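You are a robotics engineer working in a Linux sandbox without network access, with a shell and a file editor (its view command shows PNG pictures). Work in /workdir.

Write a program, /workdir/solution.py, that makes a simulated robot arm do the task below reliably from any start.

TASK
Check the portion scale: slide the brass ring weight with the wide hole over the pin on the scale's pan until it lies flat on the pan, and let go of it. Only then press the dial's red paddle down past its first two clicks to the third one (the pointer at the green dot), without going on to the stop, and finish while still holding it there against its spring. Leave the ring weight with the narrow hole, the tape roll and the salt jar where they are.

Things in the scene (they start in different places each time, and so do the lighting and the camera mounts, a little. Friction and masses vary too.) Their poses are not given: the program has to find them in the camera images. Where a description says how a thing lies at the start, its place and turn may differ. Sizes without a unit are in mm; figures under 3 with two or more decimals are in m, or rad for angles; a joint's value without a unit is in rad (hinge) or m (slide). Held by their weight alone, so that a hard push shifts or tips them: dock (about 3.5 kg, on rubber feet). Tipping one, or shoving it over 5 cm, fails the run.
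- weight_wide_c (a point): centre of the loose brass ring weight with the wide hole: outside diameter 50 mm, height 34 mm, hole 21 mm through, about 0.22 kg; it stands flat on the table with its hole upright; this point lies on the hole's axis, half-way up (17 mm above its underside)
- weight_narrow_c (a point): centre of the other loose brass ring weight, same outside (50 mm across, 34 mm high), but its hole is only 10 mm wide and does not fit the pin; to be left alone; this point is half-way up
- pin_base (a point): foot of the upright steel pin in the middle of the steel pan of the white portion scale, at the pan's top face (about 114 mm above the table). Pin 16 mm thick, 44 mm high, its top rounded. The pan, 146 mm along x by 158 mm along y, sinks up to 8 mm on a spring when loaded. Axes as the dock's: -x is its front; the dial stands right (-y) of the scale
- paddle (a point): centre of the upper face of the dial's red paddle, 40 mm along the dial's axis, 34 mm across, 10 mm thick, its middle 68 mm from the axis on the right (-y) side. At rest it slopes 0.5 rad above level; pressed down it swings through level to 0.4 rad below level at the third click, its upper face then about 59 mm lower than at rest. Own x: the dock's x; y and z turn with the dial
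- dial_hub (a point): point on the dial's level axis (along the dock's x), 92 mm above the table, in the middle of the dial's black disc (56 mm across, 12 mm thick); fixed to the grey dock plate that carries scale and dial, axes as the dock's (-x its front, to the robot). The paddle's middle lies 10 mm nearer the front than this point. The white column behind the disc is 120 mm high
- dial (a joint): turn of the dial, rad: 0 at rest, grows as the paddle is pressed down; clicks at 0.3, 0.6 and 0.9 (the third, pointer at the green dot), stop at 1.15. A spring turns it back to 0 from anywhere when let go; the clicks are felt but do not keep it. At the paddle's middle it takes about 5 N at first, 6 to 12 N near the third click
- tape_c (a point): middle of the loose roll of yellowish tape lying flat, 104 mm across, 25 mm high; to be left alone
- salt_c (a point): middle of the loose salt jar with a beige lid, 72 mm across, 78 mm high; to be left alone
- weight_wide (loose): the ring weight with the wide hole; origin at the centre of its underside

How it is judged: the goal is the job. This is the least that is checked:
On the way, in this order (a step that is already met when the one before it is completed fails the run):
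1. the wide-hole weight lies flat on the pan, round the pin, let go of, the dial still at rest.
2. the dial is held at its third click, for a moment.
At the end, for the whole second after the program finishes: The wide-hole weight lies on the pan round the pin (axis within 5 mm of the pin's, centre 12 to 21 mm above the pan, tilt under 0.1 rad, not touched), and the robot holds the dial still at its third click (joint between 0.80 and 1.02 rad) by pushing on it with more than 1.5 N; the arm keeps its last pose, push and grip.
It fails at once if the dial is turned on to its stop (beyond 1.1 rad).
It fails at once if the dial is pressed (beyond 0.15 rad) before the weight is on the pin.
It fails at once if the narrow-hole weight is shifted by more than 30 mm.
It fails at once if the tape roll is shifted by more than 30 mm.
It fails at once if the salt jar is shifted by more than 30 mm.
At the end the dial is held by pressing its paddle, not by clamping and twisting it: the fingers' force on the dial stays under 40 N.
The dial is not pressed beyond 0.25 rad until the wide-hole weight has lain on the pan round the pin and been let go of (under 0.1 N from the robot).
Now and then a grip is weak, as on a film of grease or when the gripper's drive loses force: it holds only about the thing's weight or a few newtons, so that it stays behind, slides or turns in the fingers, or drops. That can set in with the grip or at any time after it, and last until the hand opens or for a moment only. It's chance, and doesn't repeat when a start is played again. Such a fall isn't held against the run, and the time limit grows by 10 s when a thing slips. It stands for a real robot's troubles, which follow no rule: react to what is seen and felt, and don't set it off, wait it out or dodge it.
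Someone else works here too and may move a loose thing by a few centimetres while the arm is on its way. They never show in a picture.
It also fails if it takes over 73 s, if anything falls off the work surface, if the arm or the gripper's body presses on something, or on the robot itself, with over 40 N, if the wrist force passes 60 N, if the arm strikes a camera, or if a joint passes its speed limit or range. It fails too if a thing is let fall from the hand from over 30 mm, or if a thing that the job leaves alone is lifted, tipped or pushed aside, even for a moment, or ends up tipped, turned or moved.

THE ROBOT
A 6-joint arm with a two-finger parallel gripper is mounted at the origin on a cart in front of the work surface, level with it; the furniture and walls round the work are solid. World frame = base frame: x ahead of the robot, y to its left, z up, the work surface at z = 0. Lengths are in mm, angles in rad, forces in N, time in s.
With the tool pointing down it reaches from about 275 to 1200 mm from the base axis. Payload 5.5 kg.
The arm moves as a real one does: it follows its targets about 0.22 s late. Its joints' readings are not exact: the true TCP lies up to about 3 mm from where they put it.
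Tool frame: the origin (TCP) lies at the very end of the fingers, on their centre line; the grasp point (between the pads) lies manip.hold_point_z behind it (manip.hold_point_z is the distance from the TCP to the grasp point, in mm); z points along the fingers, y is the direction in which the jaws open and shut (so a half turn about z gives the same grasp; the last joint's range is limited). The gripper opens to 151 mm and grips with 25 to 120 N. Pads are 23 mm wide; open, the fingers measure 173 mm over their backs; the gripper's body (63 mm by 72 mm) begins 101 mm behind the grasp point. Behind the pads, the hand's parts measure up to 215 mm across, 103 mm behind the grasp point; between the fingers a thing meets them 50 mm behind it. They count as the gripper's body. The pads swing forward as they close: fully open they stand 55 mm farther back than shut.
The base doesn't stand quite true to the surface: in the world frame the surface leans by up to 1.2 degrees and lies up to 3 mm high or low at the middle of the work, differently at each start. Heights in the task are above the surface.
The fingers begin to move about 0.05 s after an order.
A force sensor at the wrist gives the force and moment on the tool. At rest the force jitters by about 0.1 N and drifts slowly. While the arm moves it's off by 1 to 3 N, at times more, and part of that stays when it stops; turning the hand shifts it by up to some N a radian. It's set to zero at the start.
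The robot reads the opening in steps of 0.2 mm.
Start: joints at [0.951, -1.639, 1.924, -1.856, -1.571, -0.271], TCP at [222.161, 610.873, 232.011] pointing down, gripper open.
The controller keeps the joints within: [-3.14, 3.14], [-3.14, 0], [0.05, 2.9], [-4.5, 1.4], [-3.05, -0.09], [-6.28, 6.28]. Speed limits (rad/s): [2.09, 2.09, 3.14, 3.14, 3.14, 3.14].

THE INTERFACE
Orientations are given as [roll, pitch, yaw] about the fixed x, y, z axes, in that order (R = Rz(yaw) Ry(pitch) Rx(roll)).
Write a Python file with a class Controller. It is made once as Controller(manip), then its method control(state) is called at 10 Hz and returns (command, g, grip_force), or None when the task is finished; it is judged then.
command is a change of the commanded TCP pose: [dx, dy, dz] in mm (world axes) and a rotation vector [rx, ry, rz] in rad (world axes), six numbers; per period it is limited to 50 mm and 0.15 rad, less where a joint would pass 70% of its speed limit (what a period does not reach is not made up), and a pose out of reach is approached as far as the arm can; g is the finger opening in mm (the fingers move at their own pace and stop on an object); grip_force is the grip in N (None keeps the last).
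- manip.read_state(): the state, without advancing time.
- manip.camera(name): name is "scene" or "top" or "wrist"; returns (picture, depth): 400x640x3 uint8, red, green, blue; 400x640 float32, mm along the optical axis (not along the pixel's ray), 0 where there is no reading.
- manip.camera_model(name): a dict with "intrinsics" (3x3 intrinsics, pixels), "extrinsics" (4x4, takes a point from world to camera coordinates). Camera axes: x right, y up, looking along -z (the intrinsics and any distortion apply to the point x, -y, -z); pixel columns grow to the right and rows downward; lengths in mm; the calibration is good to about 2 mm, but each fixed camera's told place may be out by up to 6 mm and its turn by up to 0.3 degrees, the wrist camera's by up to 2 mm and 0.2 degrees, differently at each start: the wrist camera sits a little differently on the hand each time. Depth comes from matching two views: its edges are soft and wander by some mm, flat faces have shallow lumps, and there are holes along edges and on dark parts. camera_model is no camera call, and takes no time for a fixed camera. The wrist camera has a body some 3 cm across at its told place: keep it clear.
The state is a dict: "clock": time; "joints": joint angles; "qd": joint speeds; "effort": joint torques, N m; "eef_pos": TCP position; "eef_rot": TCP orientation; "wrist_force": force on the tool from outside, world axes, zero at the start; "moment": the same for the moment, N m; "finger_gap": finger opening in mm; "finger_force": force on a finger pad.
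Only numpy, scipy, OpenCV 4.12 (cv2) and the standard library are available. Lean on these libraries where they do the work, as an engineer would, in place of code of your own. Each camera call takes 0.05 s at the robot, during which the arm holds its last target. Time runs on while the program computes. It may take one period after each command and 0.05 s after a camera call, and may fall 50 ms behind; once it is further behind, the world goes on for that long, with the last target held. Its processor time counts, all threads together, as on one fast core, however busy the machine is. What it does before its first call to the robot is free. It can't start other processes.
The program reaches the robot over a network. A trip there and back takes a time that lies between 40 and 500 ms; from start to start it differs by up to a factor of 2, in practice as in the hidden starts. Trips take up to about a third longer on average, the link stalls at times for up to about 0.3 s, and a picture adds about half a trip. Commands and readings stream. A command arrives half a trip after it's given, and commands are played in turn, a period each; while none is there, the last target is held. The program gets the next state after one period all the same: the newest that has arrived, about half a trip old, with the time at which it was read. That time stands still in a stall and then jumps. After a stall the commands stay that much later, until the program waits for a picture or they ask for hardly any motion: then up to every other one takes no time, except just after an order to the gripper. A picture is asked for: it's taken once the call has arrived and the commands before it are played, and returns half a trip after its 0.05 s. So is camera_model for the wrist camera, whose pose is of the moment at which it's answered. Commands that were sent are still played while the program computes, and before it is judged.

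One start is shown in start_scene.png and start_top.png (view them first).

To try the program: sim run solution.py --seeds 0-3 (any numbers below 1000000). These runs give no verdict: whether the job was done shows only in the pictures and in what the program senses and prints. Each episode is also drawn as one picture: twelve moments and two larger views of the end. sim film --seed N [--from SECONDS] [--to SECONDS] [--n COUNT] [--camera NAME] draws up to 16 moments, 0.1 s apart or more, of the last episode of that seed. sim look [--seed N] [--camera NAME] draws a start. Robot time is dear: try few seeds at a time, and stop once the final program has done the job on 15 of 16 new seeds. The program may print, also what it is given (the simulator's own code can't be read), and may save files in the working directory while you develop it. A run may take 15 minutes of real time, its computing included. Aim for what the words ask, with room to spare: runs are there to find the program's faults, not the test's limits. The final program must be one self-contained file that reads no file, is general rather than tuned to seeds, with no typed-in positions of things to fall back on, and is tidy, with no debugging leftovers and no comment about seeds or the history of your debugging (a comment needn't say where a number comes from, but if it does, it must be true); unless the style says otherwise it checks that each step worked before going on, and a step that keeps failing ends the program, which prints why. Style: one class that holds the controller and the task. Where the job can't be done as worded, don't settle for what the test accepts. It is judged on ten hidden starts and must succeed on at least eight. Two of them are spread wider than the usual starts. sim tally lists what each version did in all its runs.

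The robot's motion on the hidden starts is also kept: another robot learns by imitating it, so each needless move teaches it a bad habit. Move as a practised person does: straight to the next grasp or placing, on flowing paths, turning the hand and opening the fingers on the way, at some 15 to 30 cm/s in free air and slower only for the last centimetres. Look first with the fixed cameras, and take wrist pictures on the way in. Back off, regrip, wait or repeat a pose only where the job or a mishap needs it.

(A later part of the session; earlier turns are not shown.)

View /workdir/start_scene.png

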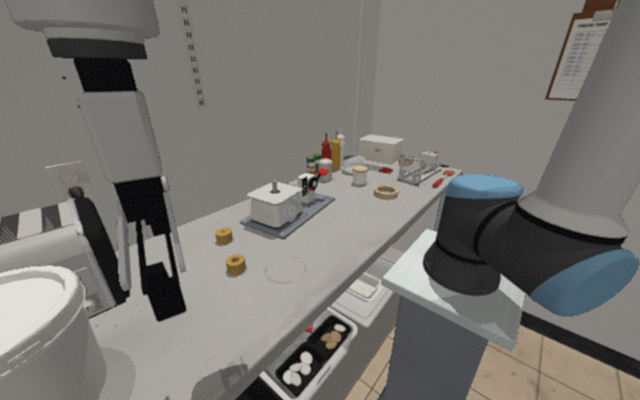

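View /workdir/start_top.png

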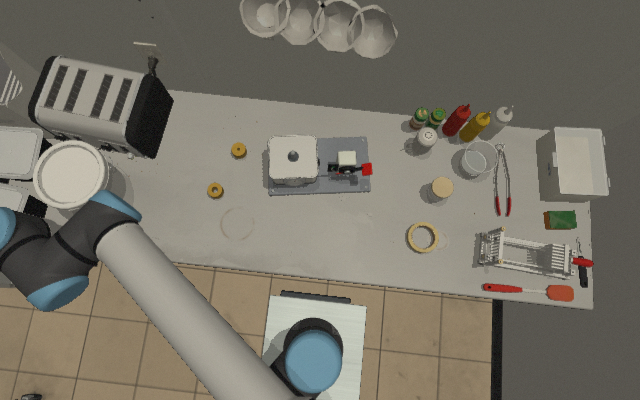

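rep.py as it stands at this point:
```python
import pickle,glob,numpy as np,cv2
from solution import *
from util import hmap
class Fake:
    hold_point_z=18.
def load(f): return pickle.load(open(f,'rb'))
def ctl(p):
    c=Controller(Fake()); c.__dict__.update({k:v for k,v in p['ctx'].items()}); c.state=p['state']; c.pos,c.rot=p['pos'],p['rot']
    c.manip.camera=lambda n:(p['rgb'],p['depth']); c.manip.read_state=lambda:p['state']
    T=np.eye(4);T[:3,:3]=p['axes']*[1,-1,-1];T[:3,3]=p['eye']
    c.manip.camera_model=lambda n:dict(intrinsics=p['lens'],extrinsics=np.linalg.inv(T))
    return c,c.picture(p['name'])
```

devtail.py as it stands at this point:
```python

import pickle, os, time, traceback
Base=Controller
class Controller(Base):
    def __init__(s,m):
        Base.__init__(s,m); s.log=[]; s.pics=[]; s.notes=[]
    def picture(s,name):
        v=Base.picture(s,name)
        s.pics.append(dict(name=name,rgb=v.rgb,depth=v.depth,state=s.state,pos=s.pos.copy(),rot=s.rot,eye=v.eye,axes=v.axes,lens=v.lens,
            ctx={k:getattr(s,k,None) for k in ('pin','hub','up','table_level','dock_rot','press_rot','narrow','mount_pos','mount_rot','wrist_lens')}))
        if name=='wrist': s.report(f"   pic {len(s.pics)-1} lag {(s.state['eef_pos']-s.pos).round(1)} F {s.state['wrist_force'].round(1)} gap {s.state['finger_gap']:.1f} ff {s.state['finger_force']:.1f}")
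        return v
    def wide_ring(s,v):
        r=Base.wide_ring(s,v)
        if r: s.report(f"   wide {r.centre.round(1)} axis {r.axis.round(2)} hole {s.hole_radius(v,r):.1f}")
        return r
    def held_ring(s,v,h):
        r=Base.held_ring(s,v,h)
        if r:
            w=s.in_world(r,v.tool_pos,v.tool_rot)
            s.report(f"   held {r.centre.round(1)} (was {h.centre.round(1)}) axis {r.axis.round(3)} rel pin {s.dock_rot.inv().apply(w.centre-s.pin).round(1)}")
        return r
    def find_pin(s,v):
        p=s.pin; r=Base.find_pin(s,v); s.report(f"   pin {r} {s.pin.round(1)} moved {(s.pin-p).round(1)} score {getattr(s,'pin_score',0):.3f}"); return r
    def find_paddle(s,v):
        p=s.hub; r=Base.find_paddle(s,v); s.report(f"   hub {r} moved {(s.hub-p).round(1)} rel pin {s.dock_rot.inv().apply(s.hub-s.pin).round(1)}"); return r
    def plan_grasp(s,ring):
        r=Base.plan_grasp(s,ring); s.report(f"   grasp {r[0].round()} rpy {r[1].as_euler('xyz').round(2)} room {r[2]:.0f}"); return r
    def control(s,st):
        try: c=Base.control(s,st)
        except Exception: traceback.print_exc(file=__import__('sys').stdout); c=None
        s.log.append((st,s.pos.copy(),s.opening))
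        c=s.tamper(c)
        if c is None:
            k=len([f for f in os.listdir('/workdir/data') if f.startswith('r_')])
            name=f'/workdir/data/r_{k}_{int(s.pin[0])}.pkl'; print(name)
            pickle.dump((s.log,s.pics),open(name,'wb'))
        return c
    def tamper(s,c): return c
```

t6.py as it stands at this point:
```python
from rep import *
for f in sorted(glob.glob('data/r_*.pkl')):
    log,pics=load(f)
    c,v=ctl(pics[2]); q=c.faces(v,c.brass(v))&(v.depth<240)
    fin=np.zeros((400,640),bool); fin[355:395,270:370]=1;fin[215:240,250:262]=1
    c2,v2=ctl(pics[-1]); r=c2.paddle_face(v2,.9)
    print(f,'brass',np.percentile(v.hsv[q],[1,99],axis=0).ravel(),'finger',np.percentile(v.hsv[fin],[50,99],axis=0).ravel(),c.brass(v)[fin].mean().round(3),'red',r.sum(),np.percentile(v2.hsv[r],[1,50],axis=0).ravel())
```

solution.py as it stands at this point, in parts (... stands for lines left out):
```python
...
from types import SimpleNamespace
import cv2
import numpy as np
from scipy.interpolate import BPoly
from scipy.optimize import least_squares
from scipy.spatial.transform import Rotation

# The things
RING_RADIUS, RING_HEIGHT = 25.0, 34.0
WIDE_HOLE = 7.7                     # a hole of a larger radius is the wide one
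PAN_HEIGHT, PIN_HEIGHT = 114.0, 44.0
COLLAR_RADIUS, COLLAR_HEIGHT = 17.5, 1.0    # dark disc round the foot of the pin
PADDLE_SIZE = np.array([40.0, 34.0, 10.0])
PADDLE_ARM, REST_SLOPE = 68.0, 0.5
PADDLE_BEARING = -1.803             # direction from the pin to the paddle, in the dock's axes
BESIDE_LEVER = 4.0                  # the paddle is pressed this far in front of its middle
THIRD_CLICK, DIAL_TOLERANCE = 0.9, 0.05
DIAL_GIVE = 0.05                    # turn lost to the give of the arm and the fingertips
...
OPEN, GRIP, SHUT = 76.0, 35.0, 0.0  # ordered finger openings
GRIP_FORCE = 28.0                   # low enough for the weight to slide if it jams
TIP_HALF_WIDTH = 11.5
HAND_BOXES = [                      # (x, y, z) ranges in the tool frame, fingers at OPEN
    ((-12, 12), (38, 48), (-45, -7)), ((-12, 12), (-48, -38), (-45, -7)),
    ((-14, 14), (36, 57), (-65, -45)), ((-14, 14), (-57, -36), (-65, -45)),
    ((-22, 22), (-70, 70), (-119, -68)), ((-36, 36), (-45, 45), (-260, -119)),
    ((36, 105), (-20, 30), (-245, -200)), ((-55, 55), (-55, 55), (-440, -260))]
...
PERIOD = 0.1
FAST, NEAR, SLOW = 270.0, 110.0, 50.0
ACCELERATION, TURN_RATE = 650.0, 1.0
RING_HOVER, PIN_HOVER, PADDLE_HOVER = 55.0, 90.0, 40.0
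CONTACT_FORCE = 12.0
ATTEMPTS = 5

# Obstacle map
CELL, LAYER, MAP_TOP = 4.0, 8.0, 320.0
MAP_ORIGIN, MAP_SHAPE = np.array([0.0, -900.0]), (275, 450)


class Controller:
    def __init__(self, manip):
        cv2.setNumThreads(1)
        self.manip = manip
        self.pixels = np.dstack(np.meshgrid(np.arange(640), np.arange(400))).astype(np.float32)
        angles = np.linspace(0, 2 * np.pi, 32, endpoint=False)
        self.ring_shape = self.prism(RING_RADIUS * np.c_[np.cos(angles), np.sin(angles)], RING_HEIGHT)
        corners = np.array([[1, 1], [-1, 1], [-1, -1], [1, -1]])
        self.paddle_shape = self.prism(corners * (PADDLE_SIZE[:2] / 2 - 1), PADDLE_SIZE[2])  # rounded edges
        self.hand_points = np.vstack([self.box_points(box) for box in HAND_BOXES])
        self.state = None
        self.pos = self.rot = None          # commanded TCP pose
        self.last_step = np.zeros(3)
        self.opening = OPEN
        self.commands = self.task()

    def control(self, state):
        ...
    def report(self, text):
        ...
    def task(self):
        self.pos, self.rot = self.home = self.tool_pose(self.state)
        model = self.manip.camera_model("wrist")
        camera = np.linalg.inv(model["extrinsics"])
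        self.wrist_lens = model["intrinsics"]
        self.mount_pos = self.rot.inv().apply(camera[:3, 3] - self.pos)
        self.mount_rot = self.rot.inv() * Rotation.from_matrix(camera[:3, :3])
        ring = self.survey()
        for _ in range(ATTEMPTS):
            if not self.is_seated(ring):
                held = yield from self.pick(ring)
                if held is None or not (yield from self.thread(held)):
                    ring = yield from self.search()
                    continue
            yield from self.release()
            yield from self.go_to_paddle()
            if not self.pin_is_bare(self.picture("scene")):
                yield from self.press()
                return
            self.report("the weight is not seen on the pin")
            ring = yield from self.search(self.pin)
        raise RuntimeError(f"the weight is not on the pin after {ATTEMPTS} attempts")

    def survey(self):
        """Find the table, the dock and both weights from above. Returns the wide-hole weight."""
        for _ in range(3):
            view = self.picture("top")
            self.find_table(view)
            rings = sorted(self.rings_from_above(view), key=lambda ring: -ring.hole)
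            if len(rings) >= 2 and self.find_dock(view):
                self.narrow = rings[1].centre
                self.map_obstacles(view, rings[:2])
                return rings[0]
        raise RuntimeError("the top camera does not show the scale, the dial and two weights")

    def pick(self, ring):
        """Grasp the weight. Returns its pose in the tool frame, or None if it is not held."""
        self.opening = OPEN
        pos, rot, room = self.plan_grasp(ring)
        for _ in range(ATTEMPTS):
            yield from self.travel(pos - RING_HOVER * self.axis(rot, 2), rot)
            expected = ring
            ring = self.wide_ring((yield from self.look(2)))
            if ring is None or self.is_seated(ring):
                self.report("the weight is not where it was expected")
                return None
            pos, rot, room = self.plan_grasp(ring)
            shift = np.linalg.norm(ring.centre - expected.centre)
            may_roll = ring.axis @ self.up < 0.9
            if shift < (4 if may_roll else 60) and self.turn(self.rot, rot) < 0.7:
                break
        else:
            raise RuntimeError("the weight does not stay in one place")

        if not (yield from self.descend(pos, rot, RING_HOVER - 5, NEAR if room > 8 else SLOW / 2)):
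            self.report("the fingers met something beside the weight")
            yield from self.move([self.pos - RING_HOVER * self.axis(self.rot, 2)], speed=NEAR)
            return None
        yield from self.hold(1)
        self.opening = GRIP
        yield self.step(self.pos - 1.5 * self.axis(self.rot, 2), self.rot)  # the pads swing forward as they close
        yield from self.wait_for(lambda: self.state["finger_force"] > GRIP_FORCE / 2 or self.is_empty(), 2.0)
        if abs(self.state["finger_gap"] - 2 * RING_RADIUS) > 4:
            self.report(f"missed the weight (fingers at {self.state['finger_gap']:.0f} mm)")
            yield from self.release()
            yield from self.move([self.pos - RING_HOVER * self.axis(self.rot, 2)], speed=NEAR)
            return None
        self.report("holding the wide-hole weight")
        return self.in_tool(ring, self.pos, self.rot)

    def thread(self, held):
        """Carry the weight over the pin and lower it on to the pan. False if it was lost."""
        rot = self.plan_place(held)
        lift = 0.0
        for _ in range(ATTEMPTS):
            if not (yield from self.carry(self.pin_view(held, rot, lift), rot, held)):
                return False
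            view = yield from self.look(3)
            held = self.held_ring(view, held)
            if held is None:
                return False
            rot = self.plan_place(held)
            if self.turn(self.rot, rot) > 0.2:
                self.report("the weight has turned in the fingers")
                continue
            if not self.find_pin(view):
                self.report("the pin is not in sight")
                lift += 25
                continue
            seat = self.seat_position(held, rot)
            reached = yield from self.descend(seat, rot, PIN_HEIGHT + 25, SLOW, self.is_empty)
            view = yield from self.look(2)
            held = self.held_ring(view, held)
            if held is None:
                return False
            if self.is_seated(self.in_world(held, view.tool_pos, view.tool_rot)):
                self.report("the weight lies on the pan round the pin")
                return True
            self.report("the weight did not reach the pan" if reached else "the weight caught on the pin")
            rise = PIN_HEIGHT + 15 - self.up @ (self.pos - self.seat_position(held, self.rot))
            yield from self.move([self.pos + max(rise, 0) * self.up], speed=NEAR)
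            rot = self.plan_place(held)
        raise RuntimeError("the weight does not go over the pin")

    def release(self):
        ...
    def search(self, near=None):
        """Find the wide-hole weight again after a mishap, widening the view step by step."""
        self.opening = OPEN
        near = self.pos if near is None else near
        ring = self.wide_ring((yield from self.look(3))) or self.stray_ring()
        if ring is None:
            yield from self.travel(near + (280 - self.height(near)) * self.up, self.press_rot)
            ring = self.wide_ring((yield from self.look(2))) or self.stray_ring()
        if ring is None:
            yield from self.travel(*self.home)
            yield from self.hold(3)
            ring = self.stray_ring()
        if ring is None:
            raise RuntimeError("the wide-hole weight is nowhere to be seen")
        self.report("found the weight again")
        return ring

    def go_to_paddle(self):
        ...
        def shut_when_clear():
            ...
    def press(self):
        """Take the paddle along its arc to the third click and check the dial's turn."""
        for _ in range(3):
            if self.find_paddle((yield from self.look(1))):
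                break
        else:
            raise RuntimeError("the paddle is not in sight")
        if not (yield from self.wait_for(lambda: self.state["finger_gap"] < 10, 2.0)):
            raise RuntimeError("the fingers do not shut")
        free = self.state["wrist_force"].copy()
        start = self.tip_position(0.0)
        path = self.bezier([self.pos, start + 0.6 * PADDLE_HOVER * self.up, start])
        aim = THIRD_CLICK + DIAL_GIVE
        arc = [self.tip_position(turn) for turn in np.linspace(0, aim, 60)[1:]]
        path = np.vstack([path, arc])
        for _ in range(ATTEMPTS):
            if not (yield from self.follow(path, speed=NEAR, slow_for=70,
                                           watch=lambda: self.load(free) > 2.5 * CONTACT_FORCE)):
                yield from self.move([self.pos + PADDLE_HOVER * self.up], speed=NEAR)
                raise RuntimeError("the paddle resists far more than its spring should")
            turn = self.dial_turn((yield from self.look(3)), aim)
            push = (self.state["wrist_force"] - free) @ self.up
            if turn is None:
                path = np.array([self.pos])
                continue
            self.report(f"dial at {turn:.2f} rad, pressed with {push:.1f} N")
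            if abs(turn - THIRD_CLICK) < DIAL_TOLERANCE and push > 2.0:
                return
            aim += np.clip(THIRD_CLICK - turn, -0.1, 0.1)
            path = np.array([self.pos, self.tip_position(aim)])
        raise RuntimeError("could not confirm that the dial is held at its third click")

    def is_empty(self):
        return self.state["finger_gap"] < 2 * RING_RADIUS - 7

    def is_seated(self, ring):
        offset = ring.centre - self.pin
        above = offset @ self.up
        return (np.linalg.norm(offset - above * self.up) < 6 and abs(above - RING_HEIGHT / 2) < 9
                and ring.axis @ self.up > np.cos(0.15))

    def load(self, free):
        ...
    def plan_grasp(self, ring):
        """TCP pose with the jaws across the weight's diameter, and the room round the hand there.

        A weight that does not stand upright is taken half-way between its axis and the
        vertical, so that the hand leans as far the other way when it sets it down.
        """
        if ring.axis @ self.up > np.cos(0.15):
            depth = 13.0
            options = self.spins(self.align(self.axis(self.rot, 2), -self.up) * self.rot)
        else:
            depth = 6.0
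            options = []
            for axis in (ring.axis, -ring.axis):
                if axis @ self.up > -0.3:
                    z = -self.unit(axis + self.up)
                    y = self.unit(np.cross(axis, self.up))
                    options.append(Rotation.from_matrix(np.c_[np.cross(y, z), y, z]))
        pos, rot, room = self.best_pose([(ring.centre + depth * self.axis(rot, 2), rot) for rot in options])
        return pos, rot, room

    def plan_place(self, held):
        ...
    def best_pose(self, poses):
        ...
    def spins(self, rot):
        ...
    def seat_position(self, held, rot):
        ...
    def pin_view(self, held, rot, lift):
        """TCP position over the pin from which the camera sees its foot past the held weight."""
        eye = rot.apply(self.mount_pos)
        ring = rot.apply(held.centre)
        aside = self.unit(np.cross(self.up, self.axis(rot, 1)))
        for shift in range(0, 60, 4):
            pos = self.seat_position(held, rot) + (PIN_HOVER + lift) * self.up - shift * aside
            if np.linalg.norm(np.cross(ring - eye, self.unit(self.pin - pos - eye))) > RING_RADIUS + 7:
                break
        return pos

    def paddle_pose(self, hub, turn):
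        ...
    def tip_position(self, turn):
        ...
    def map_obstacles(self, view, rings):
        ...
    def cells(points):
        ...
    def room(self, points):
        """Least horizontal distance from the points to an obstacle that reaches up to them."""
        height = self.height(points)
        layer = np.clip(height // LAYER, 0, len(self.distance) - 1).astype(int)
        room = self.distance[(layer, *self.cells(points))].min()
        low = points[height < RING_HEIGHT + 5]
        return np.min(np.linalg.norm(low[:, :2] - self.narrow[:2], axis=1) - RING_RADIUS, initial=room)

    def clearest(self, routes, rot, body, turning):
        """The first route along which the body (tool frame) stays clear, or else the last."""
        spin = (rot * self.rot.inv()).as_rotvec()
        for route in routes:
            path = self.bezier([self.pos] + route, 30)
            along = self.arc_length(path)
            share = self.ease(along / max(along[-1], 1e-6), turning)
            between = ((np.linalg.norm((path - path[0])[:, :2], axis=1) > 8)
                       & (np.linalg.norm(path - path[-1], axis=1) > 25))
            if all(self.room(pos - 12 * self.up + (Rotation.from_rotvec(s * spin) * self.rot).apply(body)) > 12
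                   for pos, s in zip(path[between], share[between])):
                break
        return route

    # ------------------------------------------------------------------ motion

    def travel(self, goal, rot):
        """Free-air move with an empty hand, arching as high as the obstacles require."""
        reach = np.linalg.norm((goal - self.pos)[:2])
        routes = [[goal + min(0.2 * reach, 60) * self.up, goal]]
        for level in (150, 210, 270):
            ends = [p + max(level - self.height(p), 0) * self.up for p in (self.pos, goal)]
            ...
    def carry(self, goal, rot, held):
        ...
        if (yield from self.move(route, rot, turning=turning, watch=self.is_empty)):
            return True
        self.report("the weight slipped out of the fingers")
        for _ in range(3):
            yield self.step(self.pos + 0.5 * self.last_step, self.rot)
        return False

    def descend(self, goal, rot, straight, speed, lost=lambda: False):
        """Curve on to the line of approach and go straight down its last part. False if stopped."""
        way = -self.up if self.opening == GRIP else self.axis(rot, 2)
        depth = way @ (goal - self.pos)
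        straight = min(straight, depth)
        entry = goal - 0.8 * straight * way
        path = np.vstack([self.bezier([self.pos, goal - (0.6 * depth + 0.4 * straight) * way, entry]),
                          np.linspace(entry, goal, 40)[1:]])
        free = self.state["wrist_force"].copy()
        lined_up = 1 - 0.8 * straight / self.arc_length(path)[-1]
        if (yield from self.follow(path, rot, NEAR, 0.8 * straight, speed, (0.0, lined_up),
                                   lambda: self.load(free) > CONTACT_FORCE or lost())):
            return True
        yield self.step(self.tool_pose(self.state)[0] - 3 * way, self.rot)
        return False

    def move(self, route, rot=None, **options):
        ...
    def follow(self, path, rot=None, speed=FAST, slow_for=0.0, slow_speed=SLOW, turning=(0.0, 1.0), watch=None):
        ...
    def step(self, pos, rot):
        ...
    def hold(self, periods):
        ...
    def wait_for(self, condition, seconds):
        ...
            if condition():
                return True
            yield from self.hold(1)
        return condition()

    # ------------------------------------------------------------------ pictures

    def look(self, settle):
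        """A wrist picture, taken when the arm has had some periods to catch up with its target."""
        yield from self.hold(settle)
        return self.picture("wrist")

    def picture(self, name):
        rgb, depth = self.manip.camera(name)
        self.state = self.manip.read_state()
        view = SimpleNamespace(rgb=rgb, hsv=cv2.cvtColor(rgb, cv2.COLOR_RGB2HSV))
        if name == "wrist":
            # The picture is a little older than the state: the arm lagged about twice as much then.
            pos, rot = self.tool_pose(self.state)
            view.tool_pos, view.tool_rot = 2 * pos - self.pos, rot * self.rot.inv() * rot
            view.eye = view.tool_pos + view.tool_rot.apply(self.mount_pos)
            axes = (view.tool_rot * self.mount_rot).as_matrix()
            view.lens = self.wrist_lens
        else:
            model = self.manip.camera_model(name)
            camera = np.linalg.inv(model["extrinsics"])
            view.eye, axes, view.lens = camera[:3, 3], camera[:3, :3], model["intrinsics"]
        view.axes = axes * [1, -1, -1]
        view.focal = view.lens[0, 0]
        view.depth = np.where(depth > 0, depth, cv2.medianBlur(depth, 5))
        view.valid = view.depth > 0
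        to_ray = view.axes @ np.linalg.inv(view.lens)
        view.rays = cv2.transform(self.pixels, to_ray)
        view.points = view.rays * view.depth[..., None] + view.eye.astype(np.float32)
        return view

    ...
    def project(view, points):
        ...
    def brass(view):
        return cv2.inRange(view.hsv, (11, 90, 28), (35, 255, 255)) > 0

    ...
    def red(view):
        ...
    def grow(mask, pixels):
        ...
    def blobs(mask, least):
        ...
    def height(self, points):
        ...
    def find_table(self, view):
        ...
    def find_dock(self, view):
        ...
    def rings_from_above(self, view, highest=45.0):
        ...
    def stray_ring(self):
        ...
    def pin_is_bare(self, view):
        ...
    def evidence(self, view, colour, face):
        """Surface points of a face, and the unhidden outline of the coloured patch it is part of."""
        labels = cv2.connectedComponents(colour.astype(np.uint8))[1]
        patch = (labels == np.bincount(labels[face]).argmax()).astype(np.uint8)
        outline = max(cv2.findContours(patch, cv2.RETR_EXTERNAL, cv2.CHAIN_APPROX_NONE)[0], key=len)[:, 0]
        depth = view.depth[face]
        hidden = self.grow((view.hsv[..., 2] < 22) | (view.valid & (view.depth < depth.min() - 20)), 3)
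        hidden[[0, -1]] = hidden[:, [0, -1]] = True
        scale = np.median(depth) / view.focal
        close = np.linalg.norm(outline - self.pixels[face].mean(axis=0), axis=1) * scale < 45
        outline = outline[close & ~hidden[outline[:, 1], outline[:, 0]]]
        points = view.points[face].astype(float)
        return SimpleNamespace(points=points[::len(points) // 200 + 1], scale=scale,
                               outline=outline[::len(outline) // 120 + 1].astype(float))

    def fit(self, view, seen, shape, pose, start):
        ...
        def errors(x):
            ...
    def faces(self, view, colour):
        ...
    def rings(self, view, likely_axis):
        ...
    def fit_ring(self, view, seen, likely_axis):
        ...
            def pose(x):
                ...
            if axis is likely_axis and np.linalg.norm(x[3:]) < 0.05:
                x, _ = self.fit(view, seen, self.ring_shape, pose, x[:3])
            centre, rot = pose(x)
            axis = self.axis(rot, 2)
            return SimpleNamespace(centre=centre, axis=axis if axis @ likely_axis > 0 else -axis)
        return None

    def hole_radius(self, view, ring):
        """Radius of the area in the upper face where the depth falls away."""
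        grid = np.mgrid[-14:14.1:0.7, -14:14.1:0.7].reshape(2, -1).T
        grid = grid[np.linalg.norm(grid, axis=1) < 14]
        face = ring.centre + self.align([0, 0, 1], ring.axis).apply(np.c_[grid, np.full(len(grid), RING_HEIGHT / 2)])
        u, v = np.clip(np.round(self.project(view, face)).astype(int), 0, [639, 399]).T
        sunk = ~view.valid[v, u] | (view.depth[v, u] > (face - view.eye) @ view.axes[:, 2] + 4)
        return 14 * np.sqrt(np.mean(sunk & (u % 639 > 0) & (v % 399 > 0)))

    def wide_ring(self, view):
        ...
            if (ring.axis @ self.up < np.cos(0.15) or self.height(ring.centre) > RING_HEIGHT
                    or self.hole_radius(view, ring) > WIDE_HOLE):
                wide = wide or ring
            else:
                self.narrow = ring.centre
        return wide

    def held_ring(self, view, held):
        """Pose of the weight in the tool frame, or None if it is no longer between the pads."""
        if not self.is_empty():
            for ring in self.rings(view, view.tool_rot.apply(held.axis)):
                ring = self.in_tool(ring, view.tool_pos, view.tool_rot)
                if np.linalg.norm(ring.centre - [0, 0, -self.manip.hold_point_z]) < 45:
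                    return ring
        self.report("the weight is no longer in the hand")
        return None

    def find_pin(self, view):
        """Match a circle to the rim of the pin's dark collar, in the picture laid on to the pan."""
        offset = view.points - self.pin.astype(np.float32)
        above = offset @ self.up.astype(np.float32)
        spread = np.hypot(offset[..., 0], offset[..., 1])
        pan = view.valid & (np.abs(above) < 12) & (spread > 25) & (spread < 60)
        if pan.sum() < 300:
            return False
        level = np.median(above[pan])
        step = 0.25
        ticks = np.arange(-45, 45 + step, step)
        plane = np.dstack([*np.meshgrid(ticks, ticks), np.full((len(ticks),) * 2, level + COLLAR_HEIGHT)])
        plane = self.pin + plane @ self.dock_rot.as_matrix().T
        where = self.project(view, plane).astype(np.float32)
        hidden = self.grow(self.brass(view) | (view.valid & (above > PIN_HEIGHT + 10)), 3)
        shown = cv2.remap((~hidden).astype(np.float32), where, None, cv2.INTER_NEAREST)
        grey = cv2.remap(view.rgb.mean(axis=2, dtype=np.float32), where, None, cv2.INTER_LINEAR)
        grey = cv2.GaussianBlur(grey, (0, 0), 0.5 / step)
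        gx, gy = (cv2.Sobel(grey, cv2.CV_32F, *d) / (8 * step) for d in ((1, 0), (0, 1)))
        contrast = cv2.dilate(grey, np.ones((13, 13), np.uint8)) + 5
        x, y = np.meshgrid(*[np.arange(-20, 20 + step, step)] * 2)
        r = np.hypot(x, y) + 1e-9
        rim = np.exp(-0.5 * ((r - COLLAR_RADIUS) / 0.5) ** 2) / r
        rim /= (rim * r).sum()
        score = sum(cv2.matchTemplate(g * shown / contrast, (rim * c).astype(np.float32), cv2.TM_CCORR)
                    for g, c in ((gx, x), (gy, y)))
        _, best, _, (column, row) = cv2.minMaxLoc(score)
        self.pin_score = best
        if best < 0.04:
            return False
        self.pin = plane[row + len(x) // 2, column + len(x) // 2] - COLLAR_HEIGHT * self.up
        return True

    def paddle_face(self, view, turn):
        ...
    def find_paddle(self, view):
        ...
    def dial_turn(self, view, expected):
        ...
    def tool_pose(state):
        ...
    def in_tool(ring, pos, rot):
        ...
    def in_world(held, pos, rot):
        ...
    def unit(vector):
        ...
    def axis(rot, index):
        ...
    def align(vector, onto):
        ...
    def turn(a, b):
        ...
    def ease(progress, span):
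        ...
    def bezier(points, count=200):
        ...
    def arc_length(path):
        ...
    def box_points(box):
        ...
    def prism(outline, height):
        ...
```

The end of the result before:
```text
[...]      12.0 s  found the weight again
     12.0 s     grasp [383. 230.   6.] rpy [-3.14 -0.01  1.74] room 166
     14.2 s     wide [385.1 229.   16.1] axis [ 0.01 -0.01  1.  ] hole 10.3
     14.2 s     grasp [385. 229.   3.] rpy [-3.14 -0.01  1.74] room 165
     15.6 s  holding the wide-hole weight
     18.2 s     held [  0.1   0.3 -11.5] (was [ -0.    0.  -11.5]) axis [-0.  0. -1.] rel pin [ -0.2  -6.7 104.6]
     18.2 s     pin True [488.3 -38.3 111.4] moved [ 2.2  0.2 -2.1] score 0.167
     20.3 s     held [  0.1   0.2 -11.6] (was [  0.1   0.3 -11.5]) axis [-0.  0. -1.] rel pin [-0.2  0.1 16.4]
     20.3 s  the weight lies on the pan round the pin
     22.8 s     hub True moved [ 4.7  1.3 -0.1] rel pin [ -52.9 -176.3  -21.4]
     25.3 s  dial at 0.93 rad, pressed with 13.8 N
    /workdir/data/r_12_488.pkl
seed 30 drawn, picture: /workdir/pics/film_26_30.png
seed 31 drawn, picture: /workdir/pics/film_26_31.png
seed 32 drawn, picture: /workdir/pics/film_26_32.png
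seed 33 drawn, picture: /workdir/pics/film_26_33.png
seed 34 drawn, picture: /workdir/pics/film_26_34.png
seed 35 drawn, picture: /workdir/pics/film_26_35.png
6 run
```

```bash
cd /workdir; cat > t7.py <<'E'
from rep import *
I=[]
for f,ids in (('data/r_9_672.pkl',(3,5,6)),('data/r_12_488.pkl',(2,4)),('data/r_8_638.pkl',(7,))):
    log,pics=load(f); print(f,[(i,p['name'],round(p['state']['clock'],1),None if p['ctx']['narrow'] is None else p['ctx']['narrow'].round()) for i,p in enumerate(pics)])
    for i in ids:
        I.append(pics[i]['rgb'][...,::-1])
        if pics[i]['name']=='wrist':
            c,v=ctl(pics[i]); print(i,[(r.centre.round(1),r.axis.round(2),round(c.hole_radius(v,r),1)) for r in c.rings(v,c.up)])
cv2.imwrite('data/m.png',np.vstack([np.hstack(I[i:i+3]) for i in (0,3)]))
log,pics=load('data/r_10_529.pkl')
for st,p,g in log:
    if 8.3<st['clock']<10 or 16<st['clock']<17.2: print(round(st['clock'],2),st['eef_pos'].round(1),g,round(st['finger_gap'],1),round(st['finger_force'],1),st['wrist_force'].round(1))
E
python3 t7.py
```

View /workdir/data/m.png

```text
data/r_9_672.pkl [(0, 'top', 0.3, None), (1, 'wrist', 3.3, array([444., 337.,  20.])), (2, 'wrist', 4.7, array([447., 340.,  13.])), (3, 'wrist', 8.3, array([445., 341.,  14.])), (4, 'top', 8.6, array([549., 242.,  14.])), (5, 'wrist', 10.8, array([549., 242.,  14.])), (6, 'wrist', 11.4, array([443., 340.,  13.])), (7, 'top', 11.6, array([443., 340.,  14.])), (8, 'wrist', 13.4, array([443., 340.,  14.])), (9, 'top', 13.6, array([547., 239.,  14.])), (10, 'top', 16.0, array([547., 239.,  14.])), (11, 'wrist', 18.3, array([547., 239.,  14.])), (12, 'wrist', 20.7, array([446., 339.,  13.])), (13, 'wrist', 24.1, array([444., 339.,  13.])), (14, 'wrist', 26.2, array([444., 339.,  13.])), (15, 'scene', 28.9, array([444., 339.,  13.])), (16, 'wrist', 29.2, array([444., 339.,  13.])), (17, 'wrist', 31.7, array([444., 339.,  13.]))]
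3 [(array([549.2, 241.9,  13.6]), array([0.02, 0.01, 1.  ]), np.float64(2.0))]
5 [(array([443.1, 340.2,  12.9]), array([0.02, 0.01, 1.  ]), np.float64(4.9))]
6 [(array([443.5, 339.9,  13.6]), array([0.02, 0.01, 1.  ]), np.float64(4.9))]
data/r_12_488.pkl [(0, 'top', 0.4, None), (1, 'wrist', 2.6, array([581., 366.,  21.])), (2, 'wrist', 6.7, array([581., 366.,  21.])), (3, 'top', 7.0, array([386., 230.,  19.])), (4, 'wrist', 9.4, array([386., 230.,  19.])), (5, 'wrist', 10.0, array([581., 365.,  16.])), (6, 'top', 10.2, array([581., 365.,  17.])), (7, 'wrist', 12.0, array([581., 365.,  17.])), (8, 'wrist', 14.2, array([581., 365.,  18.])), (9, 'wrist', 18.2, array([581., 365.,  18.])), (10, 'wrist', 20.3, array([581., 365.,  18.])), (11, 'scene', 22.4, array([581., 365.,  18.])), (12, 'wrist', 22.8, array([581., 365.,  18.])), (13, 'wrist', 25.3, array([581., 365.,  18.]))]
2 [(array([386.5, 229.9,  18.7]), array([ 0.01, -0.01,  1.  ]), np.float64(3.7))]
4 [(array([581. , 365. ,  15.7]), array([ 0.01, -0.01,  1.  ]), np.float64(4.9))]
data/r_8_638.pkl [(0, 'top', 0.3, None), (1, 'wrist', 3.6, array([478., 256.,  23.])), (2, 'wrist', 7.3, array([474., 257.,  17.])), (3, 'wrist', 7.8, array([474., 257.,  17.])), (4, 'top', 8.1, array([476., 259.,  18.])), (5, 'wrist', 10.5, array([476., 259.,  18.])), (6, 'wrist', 14.0, array([476., 259.,  18.])), (7, 'wrist', 19.3, array([476., 259.,  18.])), (8, 'wrist', 20.5, array([476., 259.,  18.])), (9, 'wrist', 22.9, array([476., 259.,  18.])), (10, 'scene', 25.2, array([476., 259.,  18.])), (11, 'wrist', 25.6, array([476., 259.,  18.])), (12, 'wrist', 28.0, array([476., 259.,  18.]))]
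7 [(array([657.6,   7.3, 224.9]), array([-0.02, -0.01,  1.  ]), np.float64(10.2)), (array([475.1, 258.1,  20.7]), array([-0.02, -0.01,  1.  ]), np.float64(4.2))]
8.32 [352.3 246.6  23.5] 35.0 76.0 0.0 [-0.1  0.1 -0. ]
8.43 [352.2 246.6  14.5] 35.0 76.0 0.0 [-0.3  0.7 -0.3]
8.53 [352.  246.6   8.5] 35.0 76.0 0.0 [-0.2 -0.3 -0.6]
8.62 [352.  246.5   5.8] 35.0 63.0 0.0 [ 0.1 -0.2 -0.6]
8.72 [352.4 246.6   5.3] 35.0 49.5 27.0 [ 0.2  0.4 15. ]
8.82 [352.8 246.7   5.4] 35.0 49.5 27.8 [-2.2 -0.6 11.9]
8.93 [352.5 246.7   5.2] 35.0 47.8 34.8 [ 0.1 -0.   2.4]
9.03 [352.1 246.6   5.3] 35.0 47.8 34.2 [-0.1 -0.2 -2.4]
9.12 [351.8 246.5   7.5] 35.0 47.8 32.1 [ 0.1 -0.  -2.9]
9.22 [351.9 246.3  13.8] 35.0 47.6 29.2 [-0.4  0.2 -2.6]
9.32 [352.5 245.6  25.1] 35.0 47.0 29.2 [-0.2 -0.  -2.7]
9.43 [354.3 244.   41.9] 35.0 35.3 0.0 [-0.6 -0.4 -2. ]
9.53 [357.7 240.7  62.9] 35.0 34.9 0.0 [ 0.  -0.6 -0.7]
9.63 [363.3 234.5  87.5] 35.0 34.9 0.0 [-1.1  0.8  0.2]
9.72 [368.9 228.1 107.2] 76.0 34.9 0.0 [-0.3 -0.4  1.4]
9.82 [373.8 222.  123.6] 76.0 34.9 0.0 [-0.3 -0.6  0.8]
9.93 [376.9 217.7 134.3] 76.0 34.9 0.0 [-0.3  0.1  1. ]
16.07 [528.8  44.5 181. ] 35.0 47.8 29.3 [-0.5 -0.6 -3.2]
16.18 [529.   44.4 174.2] 35.0 47.8 29.3 [ 0.2 -0.2 -3.2]
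16.28 [529.1  44.4 168.2] 35.0 47.8 29.3 [ 0.  -0.5 -2.5]
16.38 [529.2  44.4 163.5] 35.0 47.8 29.3 [-0.2 -0.8 -2.8]
16.48 [529.2  44.4 158.6] 35.0 47.8 29.3 [ 0.2 -0.1 -2. ]
16.57 [529.3  44.4 153.8] 35.0 47.8 29.3 [ 0.  -0.5 -2.6]
16.68 [529.3  44.4 149. ] 35.0 47.8 29.3 [ 0.  -0.4 -2.8]
16.77 [529.4  44.5 144.3] 35.0 47.8 29.3 [-0.2 -0.3 -2.5]
16.88 [529.4  44.5 139.5] 35.0 47.8 29.3 [-0.5  0.1 -3.1]
16.98 [529.4  44.5 134.8] 35.0 47.8 29.3 [-0.3 -0.2 -2.5]
17.07 [529.5  44.5 130. ] 35.0 47.8 29.3 [ 0.4 -0.2 -2.5]
17.18 [529.4  44.5 125.5] 76.0 47.8 29.3 [ 0.3 -0.3 -2.7]
```

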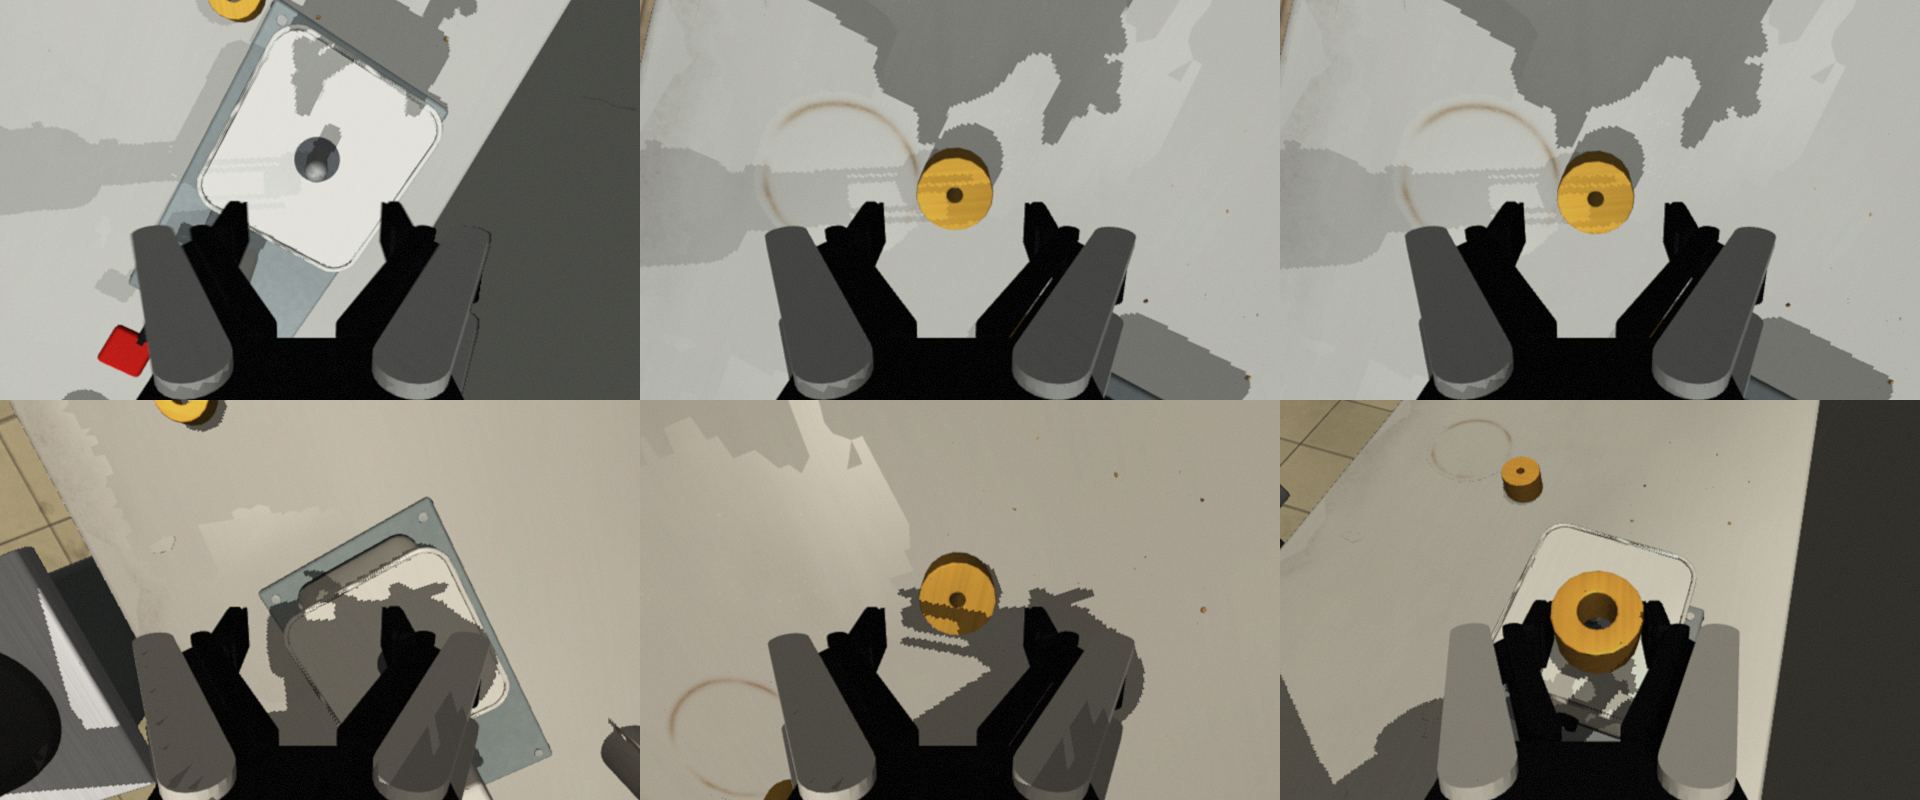

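```bash
cd /workdir; python3 - <<'E'
s=open('/workdir/solution.py').read()
def rep(a,b):
    global s
    assert s.count(a)==1,a
    s=s.replace(a,b)
def block(a,b,new):
    global s
    i=s.index(a); j=s.index(b,i); s=s[:i]+new+s[j:]
rep('''WIDE_HOLE = 7.7                     # a hole of a larger radius is the wide one
''','''WIDE_HOLE = 8.0                     # a radius between those of the two holes
''')
rep('''        self.state = None
        self.pos = self.rot = None          # commanded TCP pose
''','''        self.state = None
        self.pos = self.rot = self.home = None                      # commanded TCP pose, and the first
        self.mount_pos = self.mount_rot = self.wrist_lens = None    # wrist camera in the tool frame
        self.up = self.table_level = self.distance = None           # table plane and obstacle map
        self.dock_rot = self.press_rot = self.pin = self.hub = None
        self.narrow = np.full(3, np.inf)                            # the other weight, once it is seen
''')
rep('''        ring = self.survey()
''','''        ring = self.survey() or (yield from self.search(self.pin))
''')
block('    def survey(self)','    def pick(self','''    def survey(self):
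        """Find the table, the dock and the weights from above. Returns the wide-hole one if in sight."""
        for _ in range(3):
            view = self.picture("top")
            self.find_table(view)
            if self.find_dock(view):
                break
        else:
            raise RuntimeError("the top camera does not show the scale and the dial")
        rings = sorted(self.rings_from_above(view), key=lambda ring: ring.hole)
        self.map_obstacles(view, rings)
        wide = rings.pop() if len(rings) > 1 or (rings and rings[0].hole > WIDE_HOLE) else None
        if rings:
            self.narrow = rings[0].centre
        return wide

''')
rep('''            shift = np.linalg.norm(ring.centre - expected.centre)
            may_roll = ring.axis @ self.up < 0.9
            if shift < (4 if may_roll else 60) and self.turn(self.rot, rot) < 0.7:
                break
''','''            shift_limit, turn_limit = (60, 1.2) if self.is_upright(ring) else (6, 0.3)
            if np.linalg.norm(ring.centre - expected.centre) < shift_limit and self.turn(self.rot, rot) < turn_limit:
                break
''')
rep('''        if not (yield from self.descend(pos, rot, RING_HOVER - 5, NEAR if room > 8 else SLOW / 2)):
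''','''        if not (yield from self.descend(pos, rot, self.axis(rot, 2), 40, NEAR if room > 8 else SLOW / 2)):
''')
rep('''self.descend(seat, rot, PIN_HEIGHT + 25, SLOW, self.is_empty)''','''self.descend(seat, rot, -self.up, PIN_HEIGHT + 11, SLOW, self.is_empty)''')
rep('''            if self.is_seated(self.in_world(held, view.tool_pos, view.tool_rot)):''','''            if self.is_seated(self.in_world(held, view.tool_pos, view.tool_rot), slack=4):''')
block('    def is_seated','    def load(','''    def is_upright(self, ring):
        return ring.axis @ self.up > np.cos(0.15)

    def is_seated(self, ring, slack=14):
        """On the pan round the pin. The slack allows for a pin that was seen only from afar."""
        offset = ring.centre - self.pin
        above = offset @ self.up
        return (self.is_upright(ring) and np.linalg.norm(offset - above * self.up) < slack + 2
                and -14 < above - RING_HEIGHT / 2 < slack)

''')
rep('''        if ring.axis @ self.up > np.cos(0.15):
            depth = 13.0''','''        if self.is_upright(ring):
            depth = 13.0''')
rep('''                    y = self.unit(np.cross(axis, self.up))
                    options.append(Rotation.from_matrix(np.c_[np.cross(y, z), y, z]))
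        pos, rot, room = self.best_pose([(ring.centre + depth * self.axis(rot, 2), rot) for rot in options])
        return pos, rot, room
''','''                    across = self.unit(np.cross(axis, self.up))
                    options += [Rotation.from_matrix(np.c_[np.cross(y, z), y, z]) for y in (across, -across)]
        return self.best_pose([(ring.centre + depth * self.axis(rot, 2), rot) for rot in options])
''')
rep('''        for shift in range(0, 60, 4):''','''        for shift in sorted(range(-60, 61, 4), key=abs):''')
block('    def clearest','    # ------------------------------------------------------------------ motion','''    def clearest(self, routes, rot, body, turning):
        """The first route along which the body (tool frame) stays clear, or else the least tight."""
        spin = (rot * self.rot.inv()).as_rotvec()
        rooms = []
        for route in routes:
            path = self.bezier([self.pos] + route, 30)
            along = self.arc_length(path)
            share = self.ease(along / max(along[-1], 1e-6), turning)
            between = ((np.linalg.norm((path - path[0])[:, :2], axis=1) > 8)
                       & (np.linalg.norm(path - path[-1], axis=1) > 25))
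            rooms.append(min((self.room(pos - MARGIN * self.up + (Rotation.from_rotvec(s * spin) * self.rot).apply(body))
                              for pos, s in zip(path[between], share[between])), default=np.inf))
            if rooms[-1] > MARGIN:
                return route
        return routes[int(np.argmax(rooms)) if max(rooms) > 0 else -1]

''')
rep('''CELL, LAYER, MAP_TOP = 4.0, 8.0, 320.0''','''CELL, LAYER, MAP_TOP, MARGIN = 4.0, 8.0, 320.0, 12.0''')
block('    def descend','    def move(','''    def descend(self, goal, rot, way, straight, speed, lost=lambda: False):
        """Curve on to the line of approach, then go straight down it at this speed. False if stopped."""
        depth = way @ (goal - self.pos)
        straight = min(straight, 0.8 * depth)
        entry = goal - straight * way
        path = np.vstack([self.bezier([self.pos, entry - 0.65 * (depth - straight) * way, entry]),
                          np.linspace(entry, goal, 40)[1:]])
        lined_up = 1 - straight / self.arc_length(path)[-1]
        free = self.state["wrist_force"].copy()
        if (yield from self.follow(path, rot, NEAR, straight, speed, (0.0, lined_up),
                                   lambda: self.load(free) > CONTACT_FORCE or lost())):
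            return True
        yield self.step(self.tool_pose(self.state)[0] - 3 * way, self.rot)
        return False

''')
block('    def look(self','        self.state = self.manip.read_state()','''    def look(self, settle):
        """A wrist picture, taken when the arm has had some periods to catch up with its target.

        If the arm has not, or never will, it is taken again at rest from the measured pose.
        """
        yield from self.hold(settle)
        view = self.picture("wrist", settling=True)
        pos, rot = self.tool_pose(self.state)
        lag = np.linalg.norm(pos - self.pos) + 200 * self.turn(rot, self.rot)
        if lag > min(1.5 + 150 * np.linalg.norm(self.state["qd"]), 4.0):
            yield from self.wait_for(lambda: np.linalg.norm(self.state["qd"]) < 0.005, 1.0)
            self.pos, self.rot = self.tool_pose(self.state)
            view = self.picture("wrist")
        return view

    def picture(self, name, settling=False):
        rgb, depth = self.manip.camera(name)
''')
rep('''            # The picture is a little older than the state: the arm lagged about twice as much then.
            pos, rot = self.tool_pose(self.state)
            view.tool_pos, view.tool_rot = 2 * pos - self.pos, rot * self.rot.inv() * rot
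''','''            pos, rot = self.tool_pose(self.state)
            if settling:    # the picture is a little older than the state: the lag was about twice as large
                pos, rot = 2 * pos - self.pos, rot * self.rot.inv() * rot
            view.tool_pos, view.tool_rot = pos, rot
''')
rep('''            turn = self.dial_turn((yield from self.look(3)), aim)
''','''            yield from self.hold(3)
            turn = self.dial_turn(self.picture("wrist"), aim)
''')
rep("(11, 90, 28)","(11, 102, 30)")
rep("* scale < 45","* scale < 38")
block('    def hole_radius','    def held_ring','''    def has_wide_hole(self, view, ring):
        """Whether the depth falls away on a circle between the two hole sizes. None if it is hidden."""
        circle = self.ring_shape.corners[self.ring_shape.corners[:, 2] > 0] * ([WIDE_HOLE / RING_RADIUS] * 2 + [1])
        circle = ring.centre + self.align([0, 0, 1], ring.axis).apply(circle)
        depth = cv2.remap(view.depth, self.project(view, circle)[None].astype(np.float32), None, cv2.INTER_NEAREST)[0]
        behind = depth - (circle - view.eye) @ view.axes[:, 2]
        shown = behind > -8
        return np.mean(behind[shown] > 3) > 0.5 if shown.mean() > 0.4 else None

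    def wide_ring(self, view):
        """The wide-hole weight in a wrist picture, if any. Notes where the other one is."""
        wide = None
        for ring in self.rings(view, self.up):
            undisturbed = self.is_upright(ring) and self.height(ring.centre) < RING_HEIGHT
            is_wide = self.has_wide_hole(view, ring) if undisturbed else None
            if is_wide is None:
                if np.linalg.norm(ring.centre - self.narrow) > 35:
                    wide = wide or ring
            elif is_wide:
                wide = ring
            else:
                self.narrow = ring.centre
        return wide

''')
rep('''        self.pin_score = best
''','')
rep('''        self.report("found the weight again")''','''        self.report("found the wide-hole weight")''')
rep('''"""Find the wide-hole weight again after a mishap, widening the view step by step."""''','''"""Find the wide-hole weight when it is lost or hidden, widening the view step by step."""''')
open('/workdir/solution.py','w').write(s)
d=open('/workdir/devtail.py').read()
d=d.replace("def picture(s,name):\n        v=Base.picture(s,name)","def picture(s,name,settling=False):\n        v=Base.picture(s,name,settling)").replace(" hole {s.hole_radius(v,r):.1f}"," hole {s.has_wide_hole(v,r)}").replace(" score {getattr(s,'pin_score',0):.3f}","").replace("F {s.state['wrist_force'].round(1)} gap","qd {np.linalg.norm(s.state['qd']):.3f} F {s.state['wrist_force'].round(1)} gap")
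open('/workdir/devtail.py','w').write(d)
E
cat > t8.py <<'E'
from rep import *
for f in sorted(glob.glob('data/r_*.pkl')):
    log,pics=load(f); out=[]
    c,v=ctl(dict(pics[0],ctx=pics[1]['ctx'])); out.append([round(r.hole,1).item() for r in c.rings_from_above(v,174)])
    for i,p in enumerate(pics[:-3]):
        if p['name']=='wrist':
            c,v=ctl(p)
            for r in c.rings(v,c.up):
                if c.height(r.centre)<34 and c.is_upright(r):
                    circle = c.ring_shape.corners[32:]*[8/25,8/25,1]+r.centre
                    d=cv2.remap(v.depth, c.project(v, circle)[None].astype(np.float32), None, cv2.INTER_NEAREST)[0]-(circle - v.eye) @ v.axes[:, 2]
                    out.append((i,'N' if np.linalg.norm(r.centre-pics[-1]['ctx']['narrow'])<20 else 'W',str(c.has_wide_hole(v,r)),round(float(np.mean(d[d>-8]>3)),2) if (d>-8).any() else None))
    c,v=ctl(pics[-1]); print(f,out,'dial',round(c.dial_turn(v,.9),3),pics[-1]['state']['wrist_force'].round(1))
E
python3 t8.py
```

```text
data/r_0_453.pkl [[6.1, 10.7], (1, 'N', 'False', 0.0), (1, 'W', 'True', 1.0)] dial 0.926 [-1.5 -6.4  8.4]
data/r_10_529.pkl [[6.0, 11.2], (1, 'W', 'True', 1.0), (2, 'W', 'True', 1.0), (3, 'W', 'True', 1.0), (4, 'W', 'True', 1.0), (5, 'W', 'True', 1.0)] dial 0.916 [-2.8 -6.7  8.5]
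data/r_11_496.pkl [[5.7, 10.5], (1, 'W', 'True', 1.0)] dial 0.916 [-2.6 -4.7  9. ]
data/r_12_488.pkl [[11.3, 5.9], (1, 'W', 'True', 1.0), (2, 'W', 'None', None), (4, 'N', 'False', 0.0), (5, 'N', 'False', 0.0), (7, 'N', 'False', 0.0), (7, 'W', 'True', 0.88), (8, 'W', 'True', 1.0)] dial 0.948 [-2.2  2.7 14. ]
data/r_1_484.pkl [[5.1, 10.3], (1, 'W', 'True', 1.0), (1, 'N', 'None', None)] dial 0.918 [-2.3 -6.8  7.8]
data/r_2_677.pkl [[5.6, 10.7], (1, 'N', 'False', 0.0), (1, 'W', 'True', 1.0)] dial 0.911 [-4.1 -6.4  8.4]
data/r_3_612.pkl [[5.7, 11.1], (1, 'N', 'False', 0.0), (1, 'W', 'True', 1.0)] dial 0.929 [-4.3 -5.9  9.5]
data/r_4_644.pkl [[6.0, 11.3], (1, 'N', 'False', 0.0), (1, 'W', 'True', 1.0)] dial 0.934 [-3.4 -2.8 11.4]
data/r_5_596.pkl [[6.0, 10.9], (1, 'N', 'False', 0.0), (1, 'W', 'True', 1.0)] dial 0.957 [-4.  -0.5 13.5]
data/r_6_521.pkl [[5.6, 11.0], (1, 'N', 'False', 0.03), (1, 'W', 'True', 1.0)] dial 0.933 [-2.5 -0.2 11.7]
data/r_7_519.pkl [[5.4, 10.4], (1, 'W', 'True', 1.0), (4, 'W', 'True', 1.0), (5, 'W', 'True', 1.0)] dial 0.942 [-2.8  1.2 12.5]
data/r_8_638.pkl [[6.1, 11.3], (1, 'N', 'False', 0.0), (1, 'W', 'True', 1.0), (2, 'N', 'False', 0.0), (3, 'N', 'False', 0.0), (8, 'N', 'False', 0.16), (9, 'N', 'False', 0.0)] dial 0.946 [-4.  -3.1 11.5]
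data/r_9_672.pkl [[5.8, 11.2], (1, 'N', 'False', 0.0), (1, 'W', 'True', 1.0), (2, 'N', 'False', 0.0), (2, 'W', 'True', 1.0), (3, 'W', 'None', None), (5, 'N', 'False', 0.0), (6, 'N', 'False', 0.0), (8, 'N', 'False', 0.0), (8, 'W', 'True', 0.75), (11, 'N', 'False', 0.0), (11, 'W', 'True', 1.0), (12, 'W', 'True', 1.0), (12, 'N', 'None', None)] dial 0.954 [-3.8 -4.8 11. ]
```

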